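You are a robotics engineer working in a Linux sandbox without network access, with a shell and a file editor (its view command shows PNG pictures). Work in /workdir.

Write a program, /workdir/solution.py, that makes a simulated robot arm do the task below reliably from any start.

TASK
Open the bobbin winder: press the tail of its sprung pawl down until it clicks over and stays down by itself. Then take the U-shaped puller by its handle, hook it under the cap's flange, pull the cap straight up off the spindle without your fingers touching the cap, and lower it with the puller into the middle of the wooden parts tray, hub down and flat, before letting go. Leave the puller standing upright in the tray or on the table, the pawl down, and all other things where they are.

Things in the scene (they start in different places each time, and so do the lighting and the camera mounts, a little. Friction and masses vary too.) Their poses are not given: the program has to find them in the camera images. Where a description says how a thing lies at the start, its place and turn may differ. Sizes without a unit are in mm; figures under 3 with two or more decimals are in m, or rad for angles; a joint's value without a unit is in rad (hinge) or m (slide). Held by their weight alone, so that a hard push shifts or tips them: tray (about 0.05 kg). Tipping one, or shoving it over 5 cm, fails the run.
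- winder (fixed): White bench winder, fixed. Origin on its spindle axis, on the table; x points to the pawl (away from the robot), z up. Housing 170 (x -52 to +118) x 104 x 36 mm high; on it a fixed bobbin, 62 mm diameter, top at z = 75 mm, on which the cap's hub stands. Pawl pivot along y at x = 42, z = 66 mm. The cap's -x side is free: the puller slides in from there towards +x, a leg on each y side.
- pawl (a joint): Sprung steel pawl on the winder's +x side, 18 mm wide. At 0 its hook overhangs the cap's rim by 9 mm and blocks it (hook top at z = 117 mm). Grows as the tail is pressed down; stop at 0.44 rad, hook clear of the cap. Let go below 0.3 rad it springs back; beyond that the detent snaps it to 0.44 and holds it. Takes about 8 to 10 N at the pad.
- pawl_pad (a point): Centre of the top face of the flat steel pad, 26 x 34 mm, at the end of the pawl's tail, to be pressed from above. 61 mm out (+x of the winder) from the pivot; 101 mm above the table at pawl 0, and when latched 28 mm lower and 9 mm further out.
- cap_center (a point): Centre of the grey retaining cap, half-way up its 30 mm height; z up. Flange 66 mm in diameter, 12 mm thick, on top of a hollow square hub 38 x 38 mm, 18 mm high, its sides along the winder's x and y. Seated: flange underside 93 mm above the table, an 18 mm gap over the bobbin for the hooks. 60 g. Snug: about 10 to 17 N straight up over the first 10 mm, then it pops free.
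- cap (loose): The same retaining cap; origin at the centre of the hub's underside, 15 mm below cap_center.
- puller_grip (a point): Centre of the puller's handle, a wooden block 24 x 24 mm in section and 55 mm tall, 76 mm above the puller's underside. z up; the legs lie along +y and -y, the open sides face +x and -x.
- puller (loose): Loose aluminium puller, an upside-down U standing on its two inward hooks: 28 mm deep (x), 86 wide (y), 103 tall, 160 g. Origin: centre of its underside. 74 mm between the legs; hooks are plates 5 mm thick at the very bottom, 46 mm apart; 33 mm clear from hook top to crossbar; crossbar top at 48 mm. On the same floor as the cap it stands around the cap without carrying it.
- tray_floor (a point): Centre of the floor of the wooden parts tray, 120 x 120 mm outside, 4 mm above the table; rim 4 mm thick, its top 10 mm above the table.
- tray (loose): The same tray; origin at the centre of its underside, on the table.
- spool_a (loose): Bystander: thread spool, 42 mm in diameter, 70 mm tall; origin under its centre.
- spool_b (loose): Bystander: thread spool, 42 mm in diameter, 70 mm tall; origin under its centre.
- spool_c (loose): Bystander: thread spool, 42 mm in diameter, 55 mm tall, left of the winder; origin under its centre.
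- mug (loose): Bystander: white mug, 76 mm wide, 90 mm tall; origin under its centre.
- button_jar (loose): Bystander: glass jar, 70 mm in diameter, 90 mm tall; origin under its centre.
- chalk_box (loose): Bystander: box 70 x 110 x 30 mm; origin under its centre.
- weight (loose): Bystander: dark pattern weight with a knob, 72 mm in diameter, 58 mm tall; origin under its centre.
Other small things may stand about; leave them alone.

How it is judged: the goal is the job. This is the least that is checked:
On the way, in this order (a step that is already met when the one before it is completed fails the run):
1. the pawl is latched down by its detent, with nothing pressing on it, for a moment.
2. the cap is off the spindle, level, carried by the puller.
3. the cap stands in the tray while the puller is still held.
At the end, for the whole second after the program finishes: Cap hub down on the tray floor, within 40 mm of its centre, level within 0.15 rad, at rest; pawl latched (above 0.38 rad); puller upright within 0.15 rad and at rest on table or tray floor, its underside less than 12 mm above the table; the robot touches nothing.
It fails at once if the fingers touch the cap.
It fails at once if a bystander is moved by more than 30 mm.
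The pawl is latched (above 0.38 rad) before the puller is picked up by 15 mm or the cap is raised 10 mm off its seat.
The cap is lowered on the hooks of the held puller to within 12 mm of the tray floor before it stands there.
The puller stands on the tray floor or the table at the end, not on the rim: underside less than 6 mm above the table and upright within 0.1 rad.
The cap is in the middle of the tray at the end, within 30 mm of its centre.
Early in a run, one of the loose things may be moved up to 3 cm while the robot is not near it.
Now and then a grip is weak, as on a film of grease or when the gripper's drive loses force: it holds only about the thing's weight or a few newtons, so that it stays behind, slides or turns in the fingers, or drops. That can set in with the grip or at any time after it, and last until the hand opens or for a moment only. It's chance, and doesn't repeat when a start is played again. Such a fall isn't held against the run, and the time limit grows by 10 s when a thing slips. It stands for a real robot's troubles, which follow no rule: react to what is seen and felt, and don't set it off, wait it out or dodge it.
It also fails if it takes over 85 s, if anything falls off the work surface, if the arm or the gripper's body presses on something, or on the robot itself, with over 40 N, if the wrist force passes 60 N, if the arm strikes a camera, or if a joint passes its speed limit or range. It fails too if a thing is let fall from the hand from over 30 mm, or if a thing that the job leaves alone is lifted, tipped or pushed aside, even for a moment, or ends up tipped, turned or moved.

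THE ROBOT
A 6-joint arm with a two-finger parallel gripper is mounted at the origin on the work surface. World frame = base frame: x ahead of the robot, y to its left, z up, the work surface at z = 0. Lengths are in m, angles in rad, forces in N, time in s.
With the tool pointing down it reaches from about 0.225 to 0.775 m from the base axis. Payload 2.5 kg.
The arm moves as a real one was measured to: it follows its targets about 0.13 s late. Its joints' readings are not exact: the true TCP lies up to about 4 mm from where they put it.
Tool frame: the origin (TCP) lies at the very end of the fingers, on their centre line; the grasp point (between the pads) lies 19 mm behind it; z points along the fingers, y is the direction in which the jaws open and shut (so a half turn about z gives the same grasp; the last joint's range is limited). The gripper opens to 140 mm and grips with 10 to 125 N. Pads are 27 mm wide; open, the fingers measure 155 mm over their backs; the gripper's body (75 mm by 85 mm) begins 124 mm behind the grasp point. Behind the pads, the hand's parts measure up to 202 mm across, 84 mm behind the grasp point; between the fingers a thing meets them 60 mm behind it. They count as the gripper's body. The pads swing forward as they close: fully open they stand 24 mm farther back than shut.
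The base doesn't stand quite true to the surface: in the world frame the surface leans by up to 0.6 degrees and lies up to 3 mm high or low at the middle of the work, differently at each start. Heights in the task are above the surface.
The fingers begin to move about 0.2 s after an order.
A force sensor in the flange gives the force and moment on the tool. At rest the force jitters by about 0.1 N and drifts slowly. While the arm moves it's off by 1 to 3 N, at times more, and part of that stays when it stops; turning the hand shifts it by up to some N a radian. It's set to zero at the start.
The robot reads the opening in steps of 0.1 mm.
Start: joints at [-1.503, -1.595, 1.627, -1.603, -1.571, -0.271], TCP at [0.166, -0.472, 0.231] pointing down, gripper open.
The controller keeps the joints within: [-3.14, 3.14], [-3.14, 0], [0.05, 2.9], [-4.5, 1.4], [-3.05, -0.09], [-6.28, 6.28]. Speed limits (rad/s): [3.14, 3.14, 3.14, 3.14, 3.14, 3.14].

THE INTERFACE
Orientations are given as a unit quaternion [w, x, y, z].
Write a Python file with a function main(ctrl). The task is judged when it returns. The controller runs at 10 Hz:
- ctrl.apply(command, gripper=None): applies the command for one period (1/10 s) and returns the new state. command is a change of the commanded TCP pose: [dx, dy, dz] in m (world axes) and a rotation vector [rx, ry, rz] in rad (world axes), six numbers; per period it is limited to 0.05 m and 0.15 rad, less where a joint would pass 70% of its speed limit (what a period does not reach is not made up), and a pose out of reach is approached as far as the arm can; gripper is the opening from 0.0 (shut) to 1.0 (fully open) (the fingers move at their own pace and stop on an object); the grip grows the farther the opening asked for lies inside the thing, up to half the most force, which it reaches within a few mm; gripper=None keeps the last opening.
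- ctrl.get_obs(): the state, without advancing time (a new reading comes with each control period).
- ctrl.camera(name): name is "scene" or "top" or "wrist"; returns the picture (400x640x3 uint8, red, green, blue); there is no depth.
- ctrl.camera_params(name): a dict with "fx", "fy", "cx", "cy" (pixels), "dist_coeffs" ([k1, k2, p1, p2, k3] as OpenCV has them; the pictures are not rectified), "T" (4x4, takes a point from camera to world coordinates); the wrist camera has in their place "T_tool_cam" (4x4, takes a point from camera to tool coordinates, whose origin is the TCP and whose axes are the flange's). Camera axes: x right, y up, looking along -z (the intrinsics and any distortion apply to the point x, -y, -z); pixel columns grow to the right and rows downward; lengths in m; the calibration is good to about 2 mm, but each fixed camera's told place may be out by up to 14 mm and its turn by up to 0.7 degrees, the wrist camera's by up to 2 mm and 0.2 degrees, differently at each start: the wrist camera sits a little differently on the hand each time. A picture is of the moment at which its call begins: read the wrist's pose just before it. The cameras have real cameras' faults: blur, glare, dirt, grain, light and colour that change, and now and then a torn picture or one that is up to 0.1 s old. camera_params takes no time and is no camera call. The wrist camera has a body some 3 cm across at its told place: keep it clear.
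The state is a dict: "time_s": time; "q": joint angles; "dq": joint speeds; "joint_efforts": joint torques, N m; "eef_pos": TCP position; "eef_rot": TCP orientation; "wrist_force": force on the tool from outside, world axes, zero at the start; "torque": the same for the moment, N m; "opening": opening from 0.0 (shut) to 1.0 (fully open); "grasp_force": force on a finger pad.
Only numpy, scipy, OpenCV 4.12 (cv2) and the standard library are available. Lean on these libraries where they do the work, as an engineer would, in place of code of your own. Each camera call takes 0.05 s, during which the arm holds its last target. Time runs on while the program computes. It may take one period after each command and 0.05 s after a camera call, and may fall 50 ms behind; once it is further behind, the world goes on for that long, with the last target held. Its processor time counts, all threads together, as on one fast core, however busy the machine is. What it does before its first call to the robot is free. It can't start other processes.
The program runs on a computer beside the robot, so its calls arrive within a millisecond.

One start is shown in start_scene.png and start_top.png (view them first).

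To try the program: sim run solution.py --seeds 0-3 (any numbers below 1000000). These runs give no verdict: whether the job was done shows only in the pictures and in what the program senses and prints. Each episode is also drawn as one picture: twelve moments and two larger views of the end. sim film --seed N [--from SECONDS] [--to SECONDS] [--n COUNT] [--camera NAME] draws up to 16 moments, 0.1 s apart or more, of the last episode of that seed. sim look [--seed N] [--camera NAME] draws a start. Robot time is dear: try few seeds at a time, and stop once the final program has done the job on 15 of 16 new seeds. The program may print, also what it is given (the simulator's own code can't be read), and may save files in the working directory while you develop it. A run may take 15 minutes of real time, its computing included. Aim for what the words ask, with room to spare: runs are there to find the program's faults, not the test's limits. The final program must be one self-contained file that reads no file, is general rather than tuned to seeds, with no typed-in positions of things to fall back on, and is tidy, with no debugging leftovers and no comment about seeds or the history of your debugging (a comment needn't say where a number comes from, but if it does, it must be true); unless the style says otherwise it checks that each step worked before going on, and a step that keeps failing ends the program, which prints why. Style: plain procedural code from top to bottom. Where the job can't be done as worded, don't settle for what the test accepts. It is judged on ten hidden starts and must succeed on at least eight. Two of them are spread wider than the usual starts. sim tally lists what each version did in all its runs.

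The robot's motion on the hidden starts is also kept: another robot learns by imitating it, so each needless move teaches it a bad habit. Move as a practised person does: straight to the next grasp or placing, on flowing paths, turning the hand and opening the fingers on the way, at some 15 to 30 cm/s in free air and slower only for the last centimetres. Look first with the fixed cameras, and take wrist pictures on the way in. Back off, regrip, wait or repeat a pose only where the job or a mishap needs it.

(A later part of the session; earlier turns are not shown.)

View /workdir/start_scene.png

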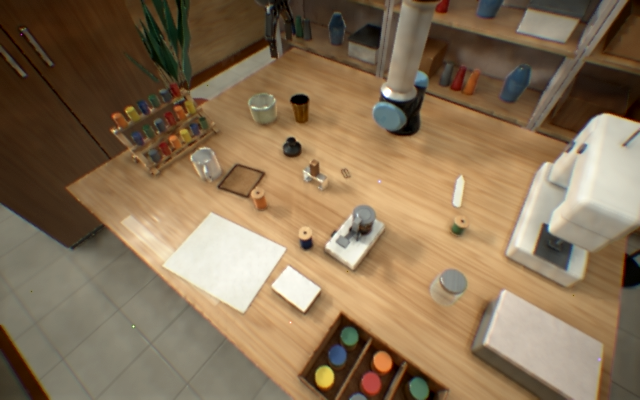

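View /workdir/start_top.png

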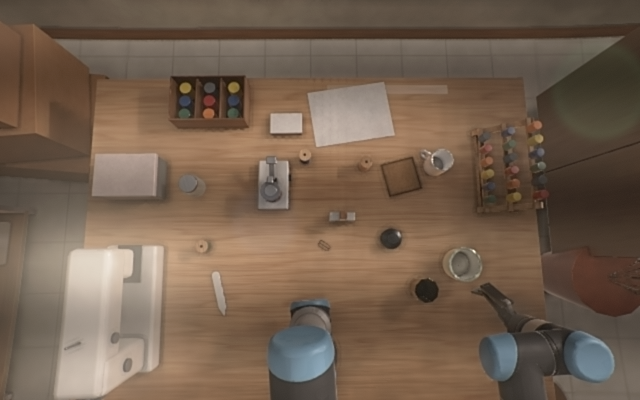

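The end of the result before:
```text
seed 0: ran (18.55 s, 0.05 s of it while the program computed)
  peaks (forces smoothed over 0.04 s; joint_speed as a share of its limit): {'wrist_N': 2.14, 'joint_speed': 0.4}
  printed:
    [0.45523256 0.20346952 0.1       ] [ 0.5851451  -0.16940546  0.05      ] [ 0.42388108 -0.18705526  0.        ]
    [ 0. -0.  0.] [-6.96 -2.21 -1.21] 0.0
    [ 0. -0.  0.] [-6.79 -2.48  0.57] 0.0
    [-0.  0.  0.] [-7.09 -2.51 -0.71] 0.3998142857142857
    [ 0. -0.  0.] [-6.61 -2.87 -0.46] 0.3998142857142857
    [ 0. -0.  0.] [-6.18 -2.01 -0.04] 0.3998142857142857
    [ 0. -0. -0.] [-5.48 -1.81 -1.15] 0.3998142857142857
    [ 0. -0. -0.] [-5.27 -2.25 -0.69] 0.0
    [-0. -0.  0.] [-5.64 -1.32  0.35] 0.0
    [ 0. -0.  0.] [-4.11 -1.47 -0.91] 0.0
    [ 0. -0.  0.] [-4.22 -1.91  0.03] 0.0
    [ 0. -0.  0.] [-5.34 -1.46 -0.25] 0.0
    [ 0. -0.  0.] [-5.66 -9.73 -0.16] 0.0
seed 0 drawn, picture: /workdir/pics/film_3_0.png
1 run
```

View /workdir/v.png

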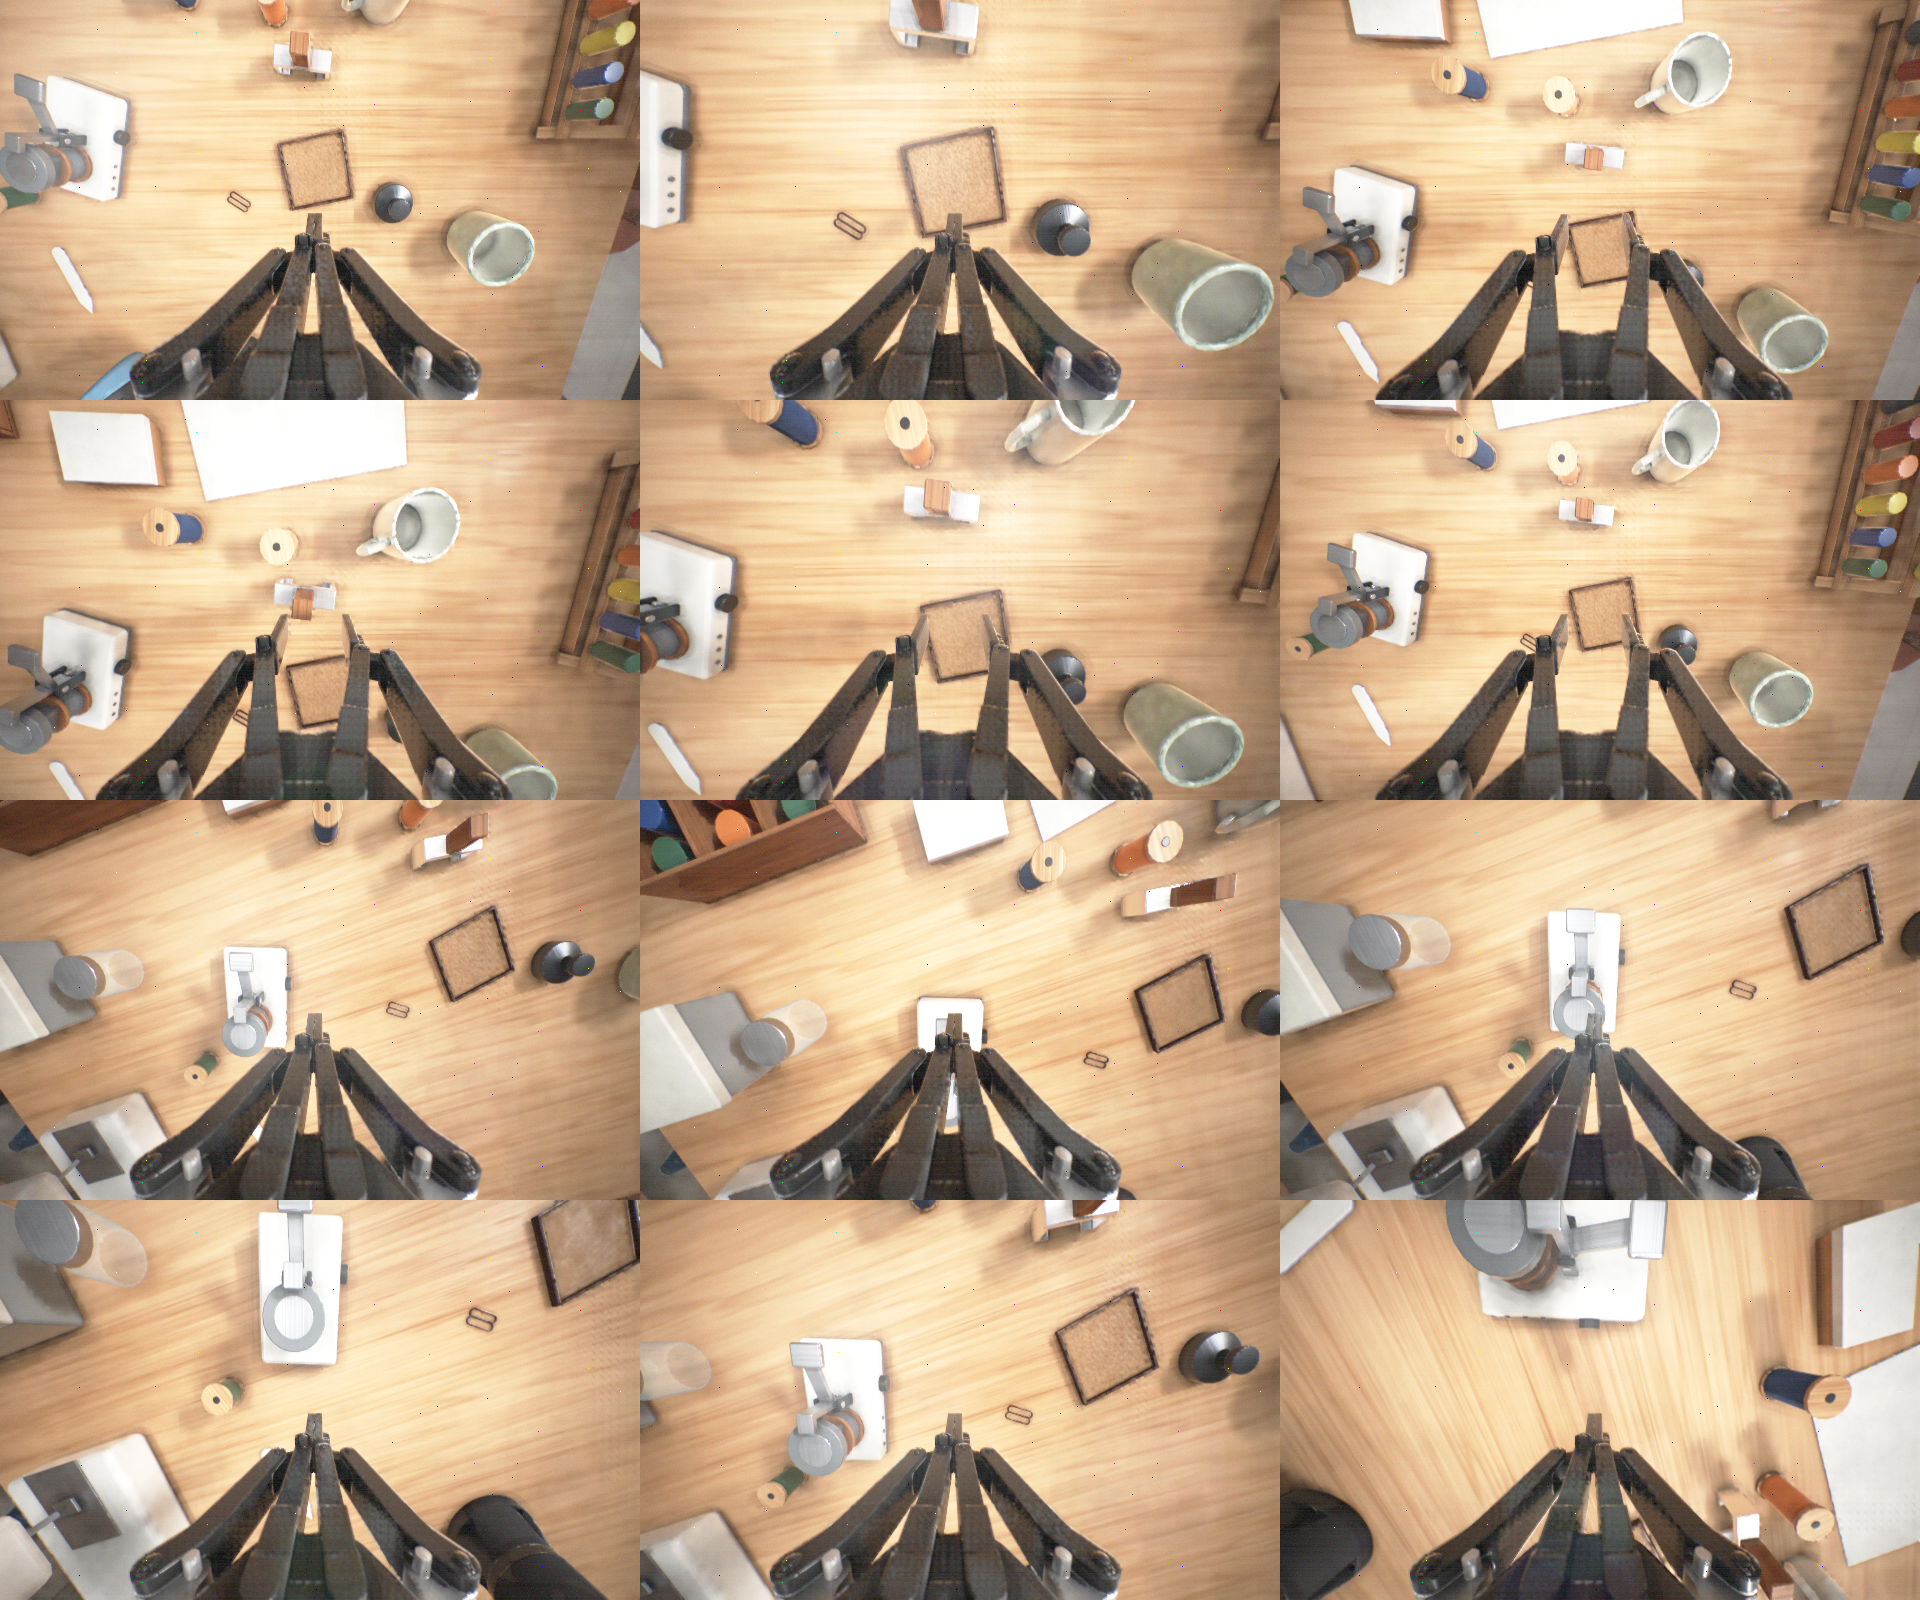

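```bash
cd /workdir; python3 -c "
import pickle,cv2,numpy as np
out,p=pickle.load(open('data/e0.pkl','rb'))
cs=[(9,300,85),(8,305,175),(10,205,205),(11,290,80),(2,90,230),(3,310,200),(1,295,80),(7,540,95),(1,315,180)]
ims=[cv2.resize(cv2.getRectSubPix(out[k][1],(170,170),(u,v)),None,fx=3.7,fy=3.7,interpolation=cv2.INTER_CUBIC) for k,u,v in cs]
cv2.imwrite('v.png',np.vstack([np.hstack(ims[r*3:r*3+3]) for r in range(3)])[...,::-1])
"
```

View /workdir/v.png

View /workdir/pics/film_3_0.png

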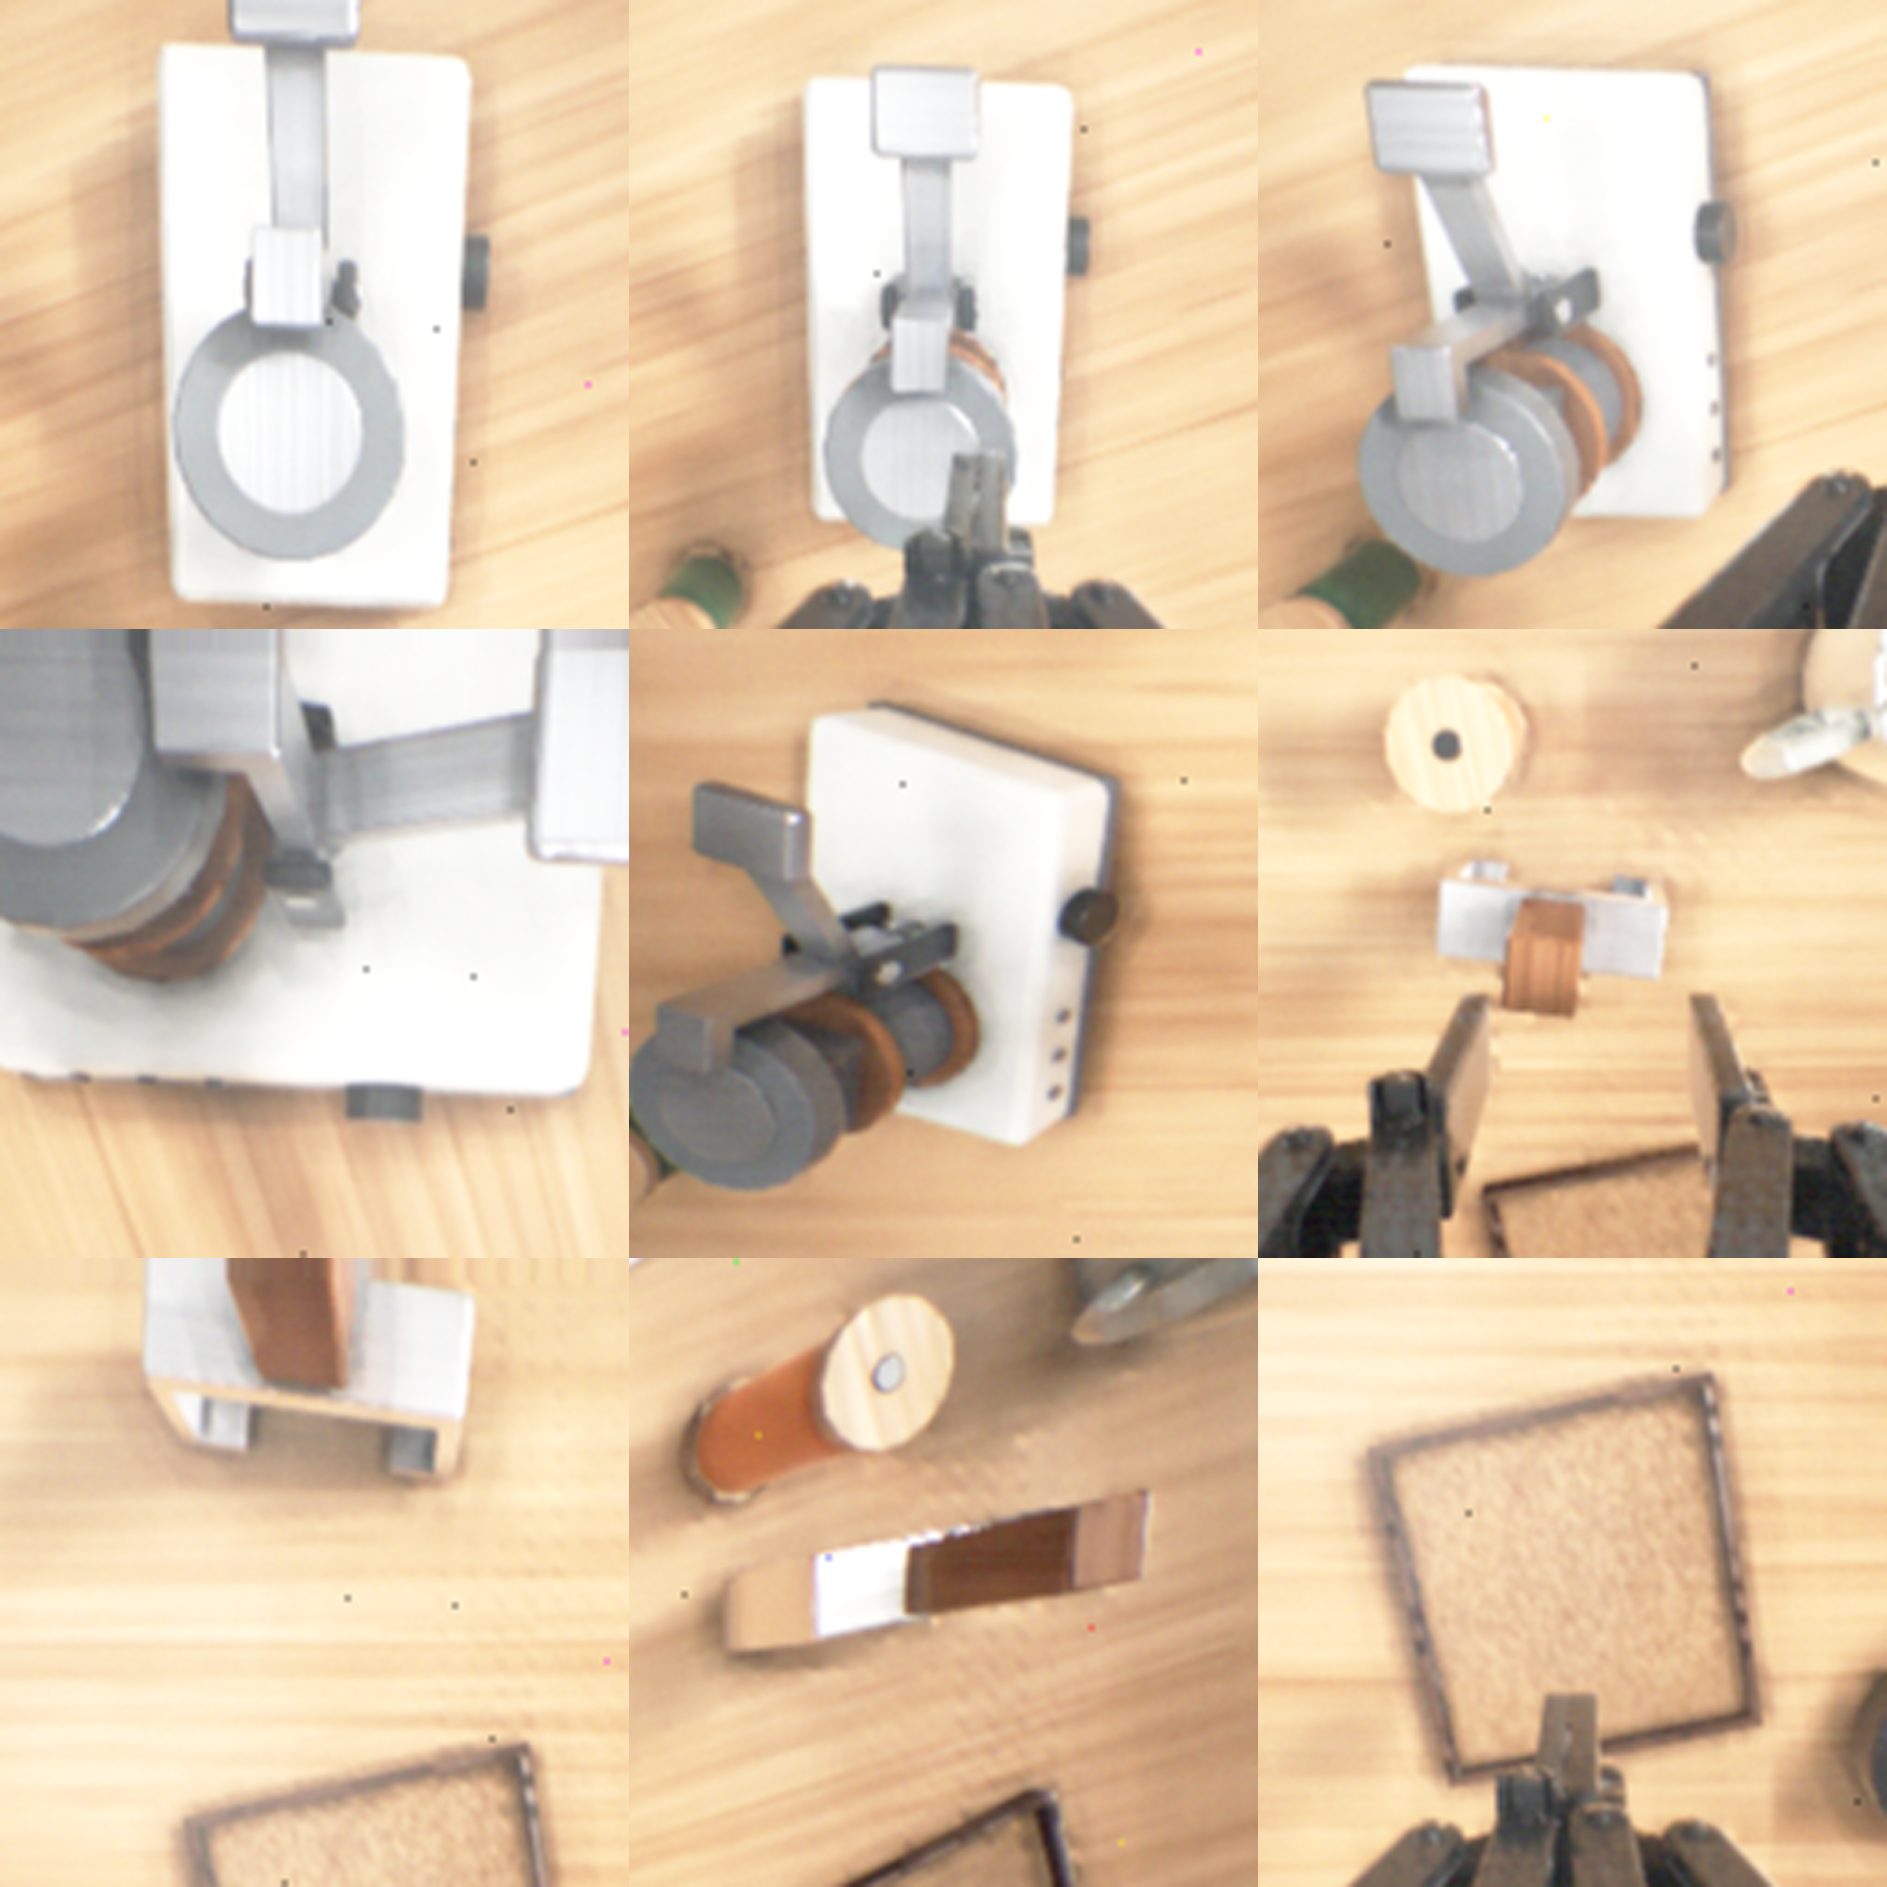

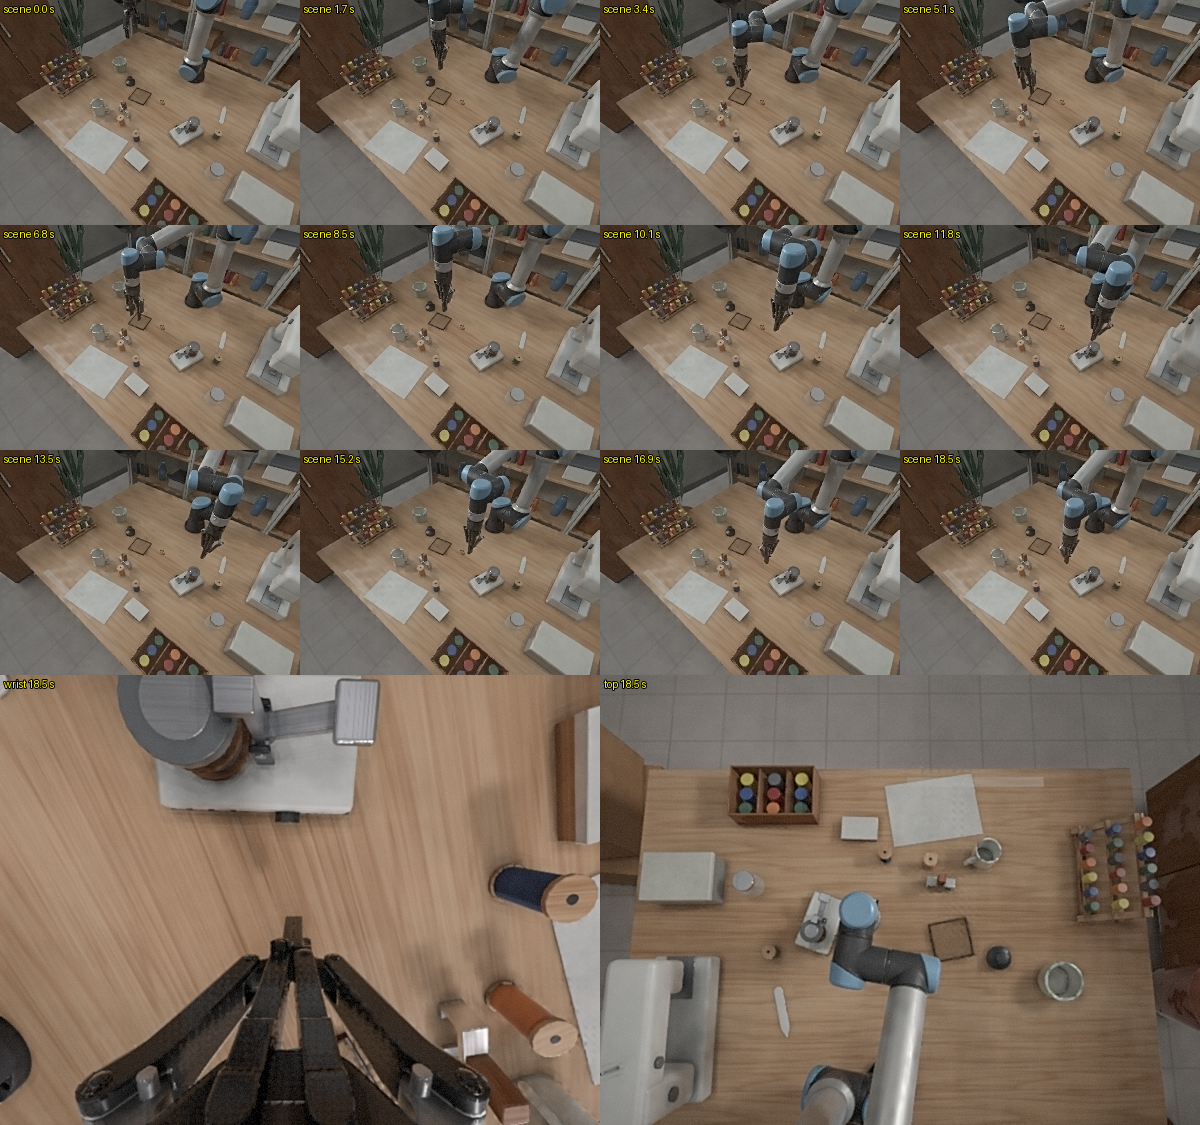

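```bash
cd /workdir; cat > vis.py <<'E'
import cv2
import numpy as np
from scipy.spatial.transform import Rotation

cv2.setNumThreads(1)
MM = 0.001


# ---------------------------------------------------------------- poses

def pose(position=(0, 0, 0), yaw=0.0, pitch=0.0):
    """4x4 pose, turned about z and then about its own y."""
    T = np.eye(4)
    T[:3, :3] = Rotation.from_euler("ZY", [yaw, pitch]).as_matrix()
    T[:3, 3] = position
    return T


def transform(T, points):
    return np.asarray(points) @ T[:3, :3].T + T[:3, 3]


def yaw_of(T):
    """Heading of a pose, taken from its y axis so that pitch does not matter."""
    return np.arctan2(-T[0, 1], T[1, 1])


# ---------------------------------------------------------------- shapes

def prism(outline, z0, z1, top, side, T=np.eye(4)):
    """Convex part from a counter-clockwise outline in mm, with the tones of its faces."""
    n = len(outline)
    low, high = (transform(T, np.c_[outline, np.full(n, z)] * MM) for z in (z0, z1))
    nxt = np.roll(np.arange(n), -1)
    faces = [high, low[::-1]] + [np.array([low[i], low[j], high[j], high[i]]) for i, j in enumerate(nxt)]
    normals = np.array([np.cross(f[1] - f[0], f[2] - f[1]) for f in faces])
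    normals /= np.linalg.norm(normals, axis=1, keepdims=True)
    edges = [*zip(high, high[nxt]), *zip(low, low[nxt]), *(zip(low, high) if n == 4 else [])]
    return dict(corners=np.vstack([low, high]), lid=faces[np.argmax(normals[:, 2])], top=top, side=side, edges=edges,
                normals=normals, offsets=np.array([m @ f[0] for m, f in zip(normals, faces)]))


def box(x0, x1, y0, y1, z0, z1, top, side, T=np.eye(4)):
    return prism([(x0, y0), (x1, y0), (x1, y1), (x0, y1)], z0, z1, top, side, T)


def disc(radius, z0, z1, top, side, T=np.eye(4)):
    angles = np.linspace(0, 2 * np.pi, 36, endpoint=False)
    return prism(radius * np.c_[np.cos(angles), np.sin(angles)], z0, z1, top, side, T)


def model(parts, level, feature, spacing, blockers=()):
    points, tangents = [], []
    for a, b in (edge for part in parts for edge in part["edges"]):
        length = np.linalg.norm(b - a)
        count = round(length / (spacing * MM))
        for k in range(count):
            points.append(a + (b - a) * (k + 0.5) / count)
            tangents.append((b - a) / length)
    return dict(parts=parts, solids=[*parts, *blockers], points=np.array(points), tangents=np.array(tangents), level=level * MM, feature=feature)


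def winder_model(pawl_angle):
    pivot = pose((42 * MM, 0, 66 * MM), pitch=pawl_angle)
    return model([box(-51, 117, -51, 51, 5, 35, 1, 0.6),
                  disc(31, 71, 75, 0, 0),
                  disc(33, 93, 105, 1, 1),
                  disc(21, 104.5, 105.5, 1, 1),
                  box(0, 55, -9, 9, -4, 4, 1, 1, pivot @ pose(pitch=-0.5)),
                  box(-5, 5, -9, 9, 0, 40, 1, 1, pivot),
                  box(-18, 5, -9, 9, 40, 51, 1, 1, pivot),
                  box(48, 74, -17, 17, 29, 35, 1, 1, pivot)], 36, "grey", 5, [disc(26, 36, 71, 0, 0), box(-19,19,-19,19,75,93,0,0)])


def puller_model(T=np.eye(4), level=48):
    return model([box(-14, 14, -37, -23, 0, 5, 0.6, 0, T), box(-14, 14, 23, 37, 0, 5, 0.6, 0, T),
                  box(-14, 14, -43, -37, 0, 38, 0, 0, T), box(-14, 14, 37, 43, 0, 38, 0, 0, T),
                  box(-14, 14, -43, 43, 38, 48, 1, 0, T),
                  box(-12, 12, -12, 12, 48, 103, -0.3, -0.5, T)], level, "grey", 3)


WINDER_SHUT = winder_model(0.0)
WINDER_OPEN = winder_model(0.44)
PULLER = puller_model()
TRAY = model([box(56, 60, -60, 60, 0, 10, 1, 1, pose(yaw=k * np.pi / 2)) for k in range(4)], 7, "dark", 6,
             [box(-56, 56, -56, 56, 0, 4, 0, 0)])


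# ---------------------------------------------------------------- vision

def make_view(image, params, T, opening=None):
    K = np.array([[params["fx"], 0, params["cx"]], [0, params["fy"], params["cy"]], [0, 0, 1]])
    if np.any(params["dist_coeffs"]):
        image = cv2.undistort(image, K, np.asarray(params["dist_coeffs"]))
    P = K @ np.diag([1, -1, -1]) @ np.linalg.inv(T)[:3]
    free = np.zeros(image.shape[:2], np.uint8)
    free[3:-3, 3:-3] = 1
    if opening is not None:
        u, gap = 314, 72 * opening
        for s in (-1, 1):
            hand = [(gap-3, 209), (gap + 11, 209), (gap + 20, 230), (gap + 50, 244), (gap + 180, 360), (gap + 180, 400), (0, 400), (0, 320), (gap-10, 320),(gap-10,240)]
            cv2.fillPoly(free, [np.int32([(u + s * a, b) for a, b in hand])], 0)
    return dict(image=cv2.GaussianBlur(image.astype(np.float32), (0, 0), 0.6), P=P, eye=T[:3, 3], free=free)


def project(view, points):
    h = points @ view["P"][:, :3].T + view["P"][:, 3]
    return h[:, :2] / h[:, 2:]


def search(view, shape, centre, reach, yaws, count=1, cell=3 * MM, upright=False):
    """Best matches of the shape's tones, on the picture rectified to the shape's level."""
    z = centre[2] + shape["level"]
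    eye = centre + (0, 0, 100) if upright else view["eye"]

    def flatten(points):
        return (eye + (points - eye) * ((z - eye[2]) / (points[:, 2:] - eye[2])))[:, :2] - centre[:2]

    corners = np.vstack([part["corners"] for part in shape["parts"]])
    poses = [pose(centre, yaw) for yaw in yaws]
    half = int((max(np.abs(flatten(transform(T, corners))).max() for T in poses) + 0.015) / cell)
    span = np.int32(np.broadcast_to(reach, 2) / cell)
    origin = centre[:2] - (span + half) * cell
    H = view["P"] @ np.array([[cell, 0, origin[0]], [0, cell, origin[1]], [0, 0, z], [0, 0, 1]])
    size = tuple(2 * (span + half) + 1)
    flags = cv2.WARP_INVERSE_MAP | cv2.INTER_LINEAR
    rgb = np.log(cv2.warpPerspective(view["image"], H, size, flags=flags, borderMode=cv2.BORDER_REPLICATE) + 12)
    free = cv2.warpPerspective(view["free"], H, size, flags=flags) > 0
    if shape["feature"] == "grey":
        tone = rgb[..., 2] - rgb[..., 0]
    else:
        tone = rgb.mean(axis=2)
        tone = cv2.morphologyEx(tone, cv2.MORPH_BLACKHAT, np.ones((7, 7)))
        tone = np.sqrt(tone + 0.05)
    tone[~free] = np.median(tone[free]) if free.any() else 0
    scores = []
    for T in poses:
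        template = np.zeros((2 * half + 1,) * 2, np.uint8) + 100
        body = np.zeros_like(template)
        for part in shape["parts"]:
            for key, value in (("corners", part["side"]), ("lid", part["top"])):
                hull = cv2.convexHull(np.int32((flatten(transform(T, part[key])) / cell + half) * 16))
                cv2.fillConvexPoly(template, hull, 100 + 100 * value, cv2.LINE_8, 4)
        cv2.fillConvexPoly(body, cv2.convexHull(np.int32(flatten(transform(T, corners)) / cell + half + .5)), 1)
        inside = cv2.dilate(body, cv2.getStructuringElement(cv2.MORPH_ELLIPSE, (int(0.03 / cell) | 1,) * 2)).astype(np.float32)
        pattern = cv2.GaussianBlur(template.astype(np.float32), (0, 0), 0.7)
        scores.append(cv2.matchTemplate(tone, pattern, cv2.TM_CCOEFF_NORMED, mask=inside))
    scores = np.nan_to_num(np.array(scores), posinf=0, neginf=0)
    best, found = scores.max(axis=0), []
    for _ in range(count):
        _, score, _, (i, j) = cv2.minMaxLoc(best)
        found.append((score, pose(centre + np.r_[(np.array([i, j]) - span) * cell, 0], yaws[scores[:, j, i].argmax()])))
        cv2.circle(best, (i, j), int(0.03 / cell), -1, -1)
    return found


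def visible_edges(view, shape, T):
    """Edge points of the shape that the camera can see, and the edges' normals in the picture."""
    points = shape["points"]
    eye = transform(np.linalg.inv(T), view["eye"])
    seen = np.ones(len(points), bool)
    for part in shape["solids"]:
        height = points @ part["normals"].T - part["offsets"] + 0.1 * MM
        rate = (eye - points) @ part["normals"].T
        cut = -height / (rate + 1e-12)
        seen &= np.where(rate < 0, cut, 0).max(axis=1).clip(0) >= np.where(rate > 0, cut, 1).min(axis=1)
    pixels = project(view, transform(T, points))
    along = project(view, transform(T, points + MM * shape["tangents"])) - pixels
    length = np.linalg.norm(along, axis=1)
    rows, cols = view["free"].shape
    seen &= view["free"][pixels[:, 1].clip(0, rows - 1).astype(int), pixels[:, 0].clip(0, cols - 1).astype(int)] > 0
    seen &= length > 0.45 * np.median(length)
    along = along[seen] / length[seen, None]
    return points[seen], pixels[seen], np.c_[-along[:, 1], along[:, 0]]


def measure_edges(view, pixels, normals, width):
    """For each edge point: distance in pixels to the picture's nearest strong edge, and its weight."""
    steps = np.arange(-7.5, 7.6, 0.5)
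    along = np.c_[normals[:, 1], -normals[:, 0]]
    line = pixels[:, None] + steps[None, :, None] * normals[:, None]
    profile = sum(cv2.remap(view["image"], np.float32(line + k * along[:, None]), None, cv2.INTER_LINEAR)
                  for k in (-1.2, 0, 1.2))
    slope = np.linalg.norm(profile[:, 2:] - profile[:, :-2], axis=2) / (profile.mean(axis=(1, 2))[:, None] + 60)
    left, mid, right = slope[:, :-2], slope[:, 1:-1], slope[:, 2:]
    strength = np.where((mid > left) & (mid >= right), mid ** 2 / (mid ** 2 + 0.12 ** 2), 0)
    pick = np.arange(len(pixels)), np.argmax(strength * np.sqrt(mid) * np.exp(-0.5 * (steps[2:-2] / width) ** 2), axis=1)
    shift = 0.25 * (left[pick] - right[pick]) / np.minimum(left[pick] - 2 * mid[pick] + right[pick], -1e-9)
    return steps[2:-2][pick[1]] + shift.clip(-0.25, 0.25), strength[pick]


def fit(views, shape, start, slack, widths=(3, 2, 1.5, 1, 1)):
    """Pose that lays the shape's edges on the pictures', and the share of its edges found there."""
    T, total, slack = start.copy(), np.zeros(6), np.asarray(slack, float)
    nudges = [np.eye(4) for _ in range(6)]
    for k, N in enumerate(nudges):
        N[:] = twist(np.eye(6)[k] * 1e-4)
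    for width in widths:
        rows, errors, weights = [], [], []
        for view in views:
            points, pixels, normals = visible_edges(view, shape, T)
            if len(points) < 20:
                return start, 0.0
            error, weight = measure_edges(view, pixels, normals, width)
            rows.append(np.stack([((project(view, transform(T @ N, points)) - pixels) * normals).sum(axis=1) * 1e4 for N in nudges], axis=1))
            errors.append(error)
            weights.append(weight)
        J, error, weight = np.vstack(rows) * slack, np.concatenate(errors), np.concatenate(weights)
        step = np.zeros(6)
        for _ in range(4):
            w = weight / (1 + ((error - J @ step) / (0.6 * width)) ** 2) ** 2 * 0.5
            step = np.linalg.solve(J.T @ (w[:, None] * J) + np.eye(6), J.T @ (w * error) - total)
        total += step
        T = T @ twist(step * slack)
    return T, float(np.mean(weight * (np.abs(error - J @ step) < 1)))


def twist(six):
    T = np.eye(4)
    T[:3, :3], T[:3, 3] = cv2.Rodrigues(np.asarray(six[3:], float))[0], six[:3]
    return T
E
cat > dbg.py <<'E'
from vis import *
import pickle,time
def toolT(o):
    T=np.eye(4); T[:3,:3]=Rotation.from_quat(o['eef_rot'],scalar_first=True).as_matrix(); T[:3,3]=o['eef_pos']; return T
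def crop(view,shape,T,size=150,zoom=4,dots=True):
    c=project(view,transform(T,shape['points'].mean(0)[None]))[0]
    im=cv2.getRectSubPix(view['image'].clip(0,255).astype(np.uint8),(size,size),tuple(c))
    im=cv2.resize(im,None,fx=zoom,fy=zoom,interpolation=cv2.INTER_CUBIC)
    _,px,_=visible_edges(view,shape,T)
    for p in px:
        q=(p-c+size/2)*zoom-.5
        cv2.circle(im,(int(round(q[0])),int(round(q[1]))),1,(255,0,0) ,-1)
    return im
def sheet(ims,n,f='v.png'):
    ims=list(ims)
    while len(ims)%n: ims.append(ims[0]*0)
    cv2.imwrite(f,np.vstack([np.hstack(ims[r:r+n]) for r in range(0,len(ims),n)])[...,::-1])
def txt(im,s): cv2.putText(im,s,(3,14),0,.5,(0,0,255),2); return im
def fmt(T): return '%s %.1f'%(np.round(T[:3,3]*1000,1),np.degrees(yaw_of(T)))
E
cat > t1.py <<'E'
from dbg import *
d=pickle.load(open('data/s0.pkl','rb'))
ims=[]
C=np.array([.5,0,0.])
for s in range(2,26):
    im=cv2.imread('looks/top_%d.png'%s)[...,::-1].copy()
    v=make_view(im,d['top_p'],d['top_p']['T'])
    line='%d'%s
    for sh,yaws in ((WINDER_SHUT,np.radians(np.arange(-60,61,10))),(PULLER,np.radians(np.arange(-90,90,15))),(TRAY,np.radians(np.arange(-45,45,7.5)))):
        t=time.process_time()
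        f=search(v,sh,C,(.28,.5),yaws,3,upright=True,cell=.004)
        t1=time.process_time()
        r=[fit([v],sh,T,[.02,.02,0,0,0,.3]) for sc,T in f]
        line+=' | '+' '.join('%.2f/%.2f'%(a[0],b[1]) for a,b in zip(f,r))+' t%.2f %.2f'%(t1-t,time.process_time()-t1)
        ims.append(crop(v,sh,r[0][0],70,3))
    print(line)
sheet(ims,9)
E
export OMP_NUM_THREADS=1 OPENBLAS_NUM_THREADS=1; python3 t1.py
```

View /workdir/v.png

```text
2 | 0.96/0.57 0.62/0.18 0.60/0.35 t0.76 0.11 | 0.80/0.47 0.61/0.06 0.61/0.05 t0.74 0.06 | 0.81/0.63 0.45/0.18 0.39/0.12 t0.76 0.03
3 | 0.94/0.65 0.63/0.43 0.59/0.40 t0.63 0.08 | 0.84/0.39 0.59/0.17 0.59/0.20 t0.60 0.04 | 0.78/0.70 0.49/0.15 0.48/0.26 t0.69 0.04
4 | 0.92/0.52 0.63/0.21 0.58/0.33 t0.67 0.08 | 0.73/0.57 0.59/0.16 0.58/0.09 t0.64 0.04 | 0.76/0.49 0.53/0.15 0.47/0.12 t0.66 0.04
5 | 0.90/0.66 0.62/0.39 0.62/0.19 t0.67 0.09 | 0.62/0.11 0.61/0.50 0.61/0.02 t0.63 0.04 | 0.91/0.74 0.49/0.14 0.43/0.28 t0.64 0.03
6 | 0.90/0.56 0.62/0.19 0.62/0.32 t0.63 0.08 | 0.86/0.60 0.58/0.04 0.57/0.23 t0.60 0.04 | 0.84/0.54 0.47/0.25 0.45/0.09 t0.64 0.03
7 | 0.93/0.64 0.59/0.43 0.59/0.37 t0.62 0.08 | 0.77/0.67 0.62/0.29 0.54/0.16 t0.72 0.04 | 0.86/0.74 0.49/0.28 0.45/0.16 t0.64 0.03
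8 | 0.90/0.65 0.64/0.40 0.62/0.28 t0.62 0.08 | 0.84/0.67 0.61/0.05 0.56/0.16 t0.60 0.04 | 0.76/0.61 0.48/0.10 0.48/0.16 t0.64 0.03
9 | 0.91/0.65 0.68/0.18 0.64/0.43 t0.62 0.08 | 0.82/0.58 0.63/0.39 0.60/0.07 t0.59 0.04 | 0.85/0.57 0.44/0.05 0.44/0.16 t0.64 0.03
10 | 0.92/0.62 0.61/0.39 0.58/0.29 t0.62 0.08 | 0.89/0.40 0.60/0.21 0.59/0.30 t0.61 0.04 | 0.90/0.71 0.47/0.12 0.45/0.11 t0.64 0.03
11 | 0.94/0.50 0.69/0.17 0.61/0.27 t0.62 0.08 | 0.80/0.35 0.67/0.25 0.58/0.10 t0.69 0.05 | 0.75/0.49 0.49/0.12 0.41/0.10 t0.73 0.04
12 | 0.87/0.65 0.63/0.34 0.63/0.21 t0.62 0.08 | 0.87/0.55 0.61/0.27 0.60/0.26 t0.60 0.04 | 0.85/0.58 0.48/0.09 0.45/0.13 t0.64 0.03
13 | 0.93/0.65 0.65/0.19 0.63/0.37 t0.68 0.10 | 0.64/0.56 0.60/0.06 0.59/0.03 t0.69 0.05 | 0.82/0.63 0.47/0.24 0.47/0.15 t0.69 0.03
14 | 0.92/0.71 0.59/0.28 0.59/0.24 t0.68 0.09 | 0.88/0.41 0.75/0.28 0.55/0.24 t0.64 0.04 | 0.89/0.57 0.45/0.19 0.44/0.07 t0.64 0.03
15 | 0.93/0.58 0.63/0.31 0.63/0.24 t0.62 0.08 | 0.86/0.61 0.54/0.24 0.54/0.22 t0.59 0.04 | 0.78/0.54 0.41/0.09 0.41/0.14 t0.68 0.05
16 | 0.91/0.66 0.64/0.23 0.63/0.42 t0.63 0.08 | 0.76/0.70 0.61/0.05 0.59/0.07 t0.60 0.04 | 0.81/0.64 0.51/0.15 0.49/0.16 t0.64 0.03
17 | 0.90/0.68 0.62/0.19 0.61/0.42 t0.70 0.11 | 0.81/0.62 0.56/0.18 0.53/0.19 t0.71 0.04 | 0.89/0.42 0.47/0.13 0.47/0.11 t0.68 0.04
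18 | 0.94/0.70 0.60/0.41 0.60/0.29 t0.65 0.08 | 0.88/0.51 0.61/0.18 0.56/0.21 t0.64 0.04 | 0.86/0.60 0.48/0.10 0.47/0.14 t0.69 0.05
19 | 0.96/0.73 0.64/0.20 0.60/0.20 t0.70 0.11 | 0.79/0.62 0.56/0.03 0.55/0.12 t0.73 0.06 | 0.85/0.55 0.50/0.14 0.41/0.11 t0.71 0.05
20 | 0.93/0.74 0.61/0.20 0.61/0.41 t0.72 0.08 | 0.80/0.54 0.60/0.21 0.58/0.21 t0.73 0.06 | 0.85/0.64 0.48/0.26 0.48/0.15 t0.66 0.03
21 | 0.90/0.64 0.64/0.22 0.60/0.46 t0.64 0.10 | 0.83/0.46 0.59/0.29 0.58/0.28 t0.73 0.06 | 0.86/0.58 0.51/0.14 0.49/0.13 t0.82 0.04
22 | 0.87/0.70 0.65/0.45 0.64/0.42 t0.77 0.11 | 0.85/0.44 0.62/0.16 0.57/0.21 t0.73 0.05 | 0.82/0.67 0.52/0.09 0.46/0.12 t0.69 0.03
23 | 0.93/0.65 0.60/0.28 0.60/0.20 t0.62 0.07 | 0.85/0.68 0.62/0.27 0.61/0.32 t0.60 0.04 | 0.79/0.64 0.45/0.13 0.43/0.15 t0.63 0.03
24 | 0.93/0.66 0.63/0.19 0.63/0.46 t0.61 0.10 | 0.87/0.62 0.58/0.21 0.57/0.27 t0.59 0.04 | 0.80/0.64 0.48/0.14 0.47/0.15 t0.63 0.03
25 | 0.90/0.57 0.60/0.24 0.59/0.31 t0.61 0.07 | 0.83/0.49 0.59/0.02 0.56/0.04 t0.59 0.04 | 0.65/0.56 0.44/0.13 0.44/0.15 t0.63 0.03
```

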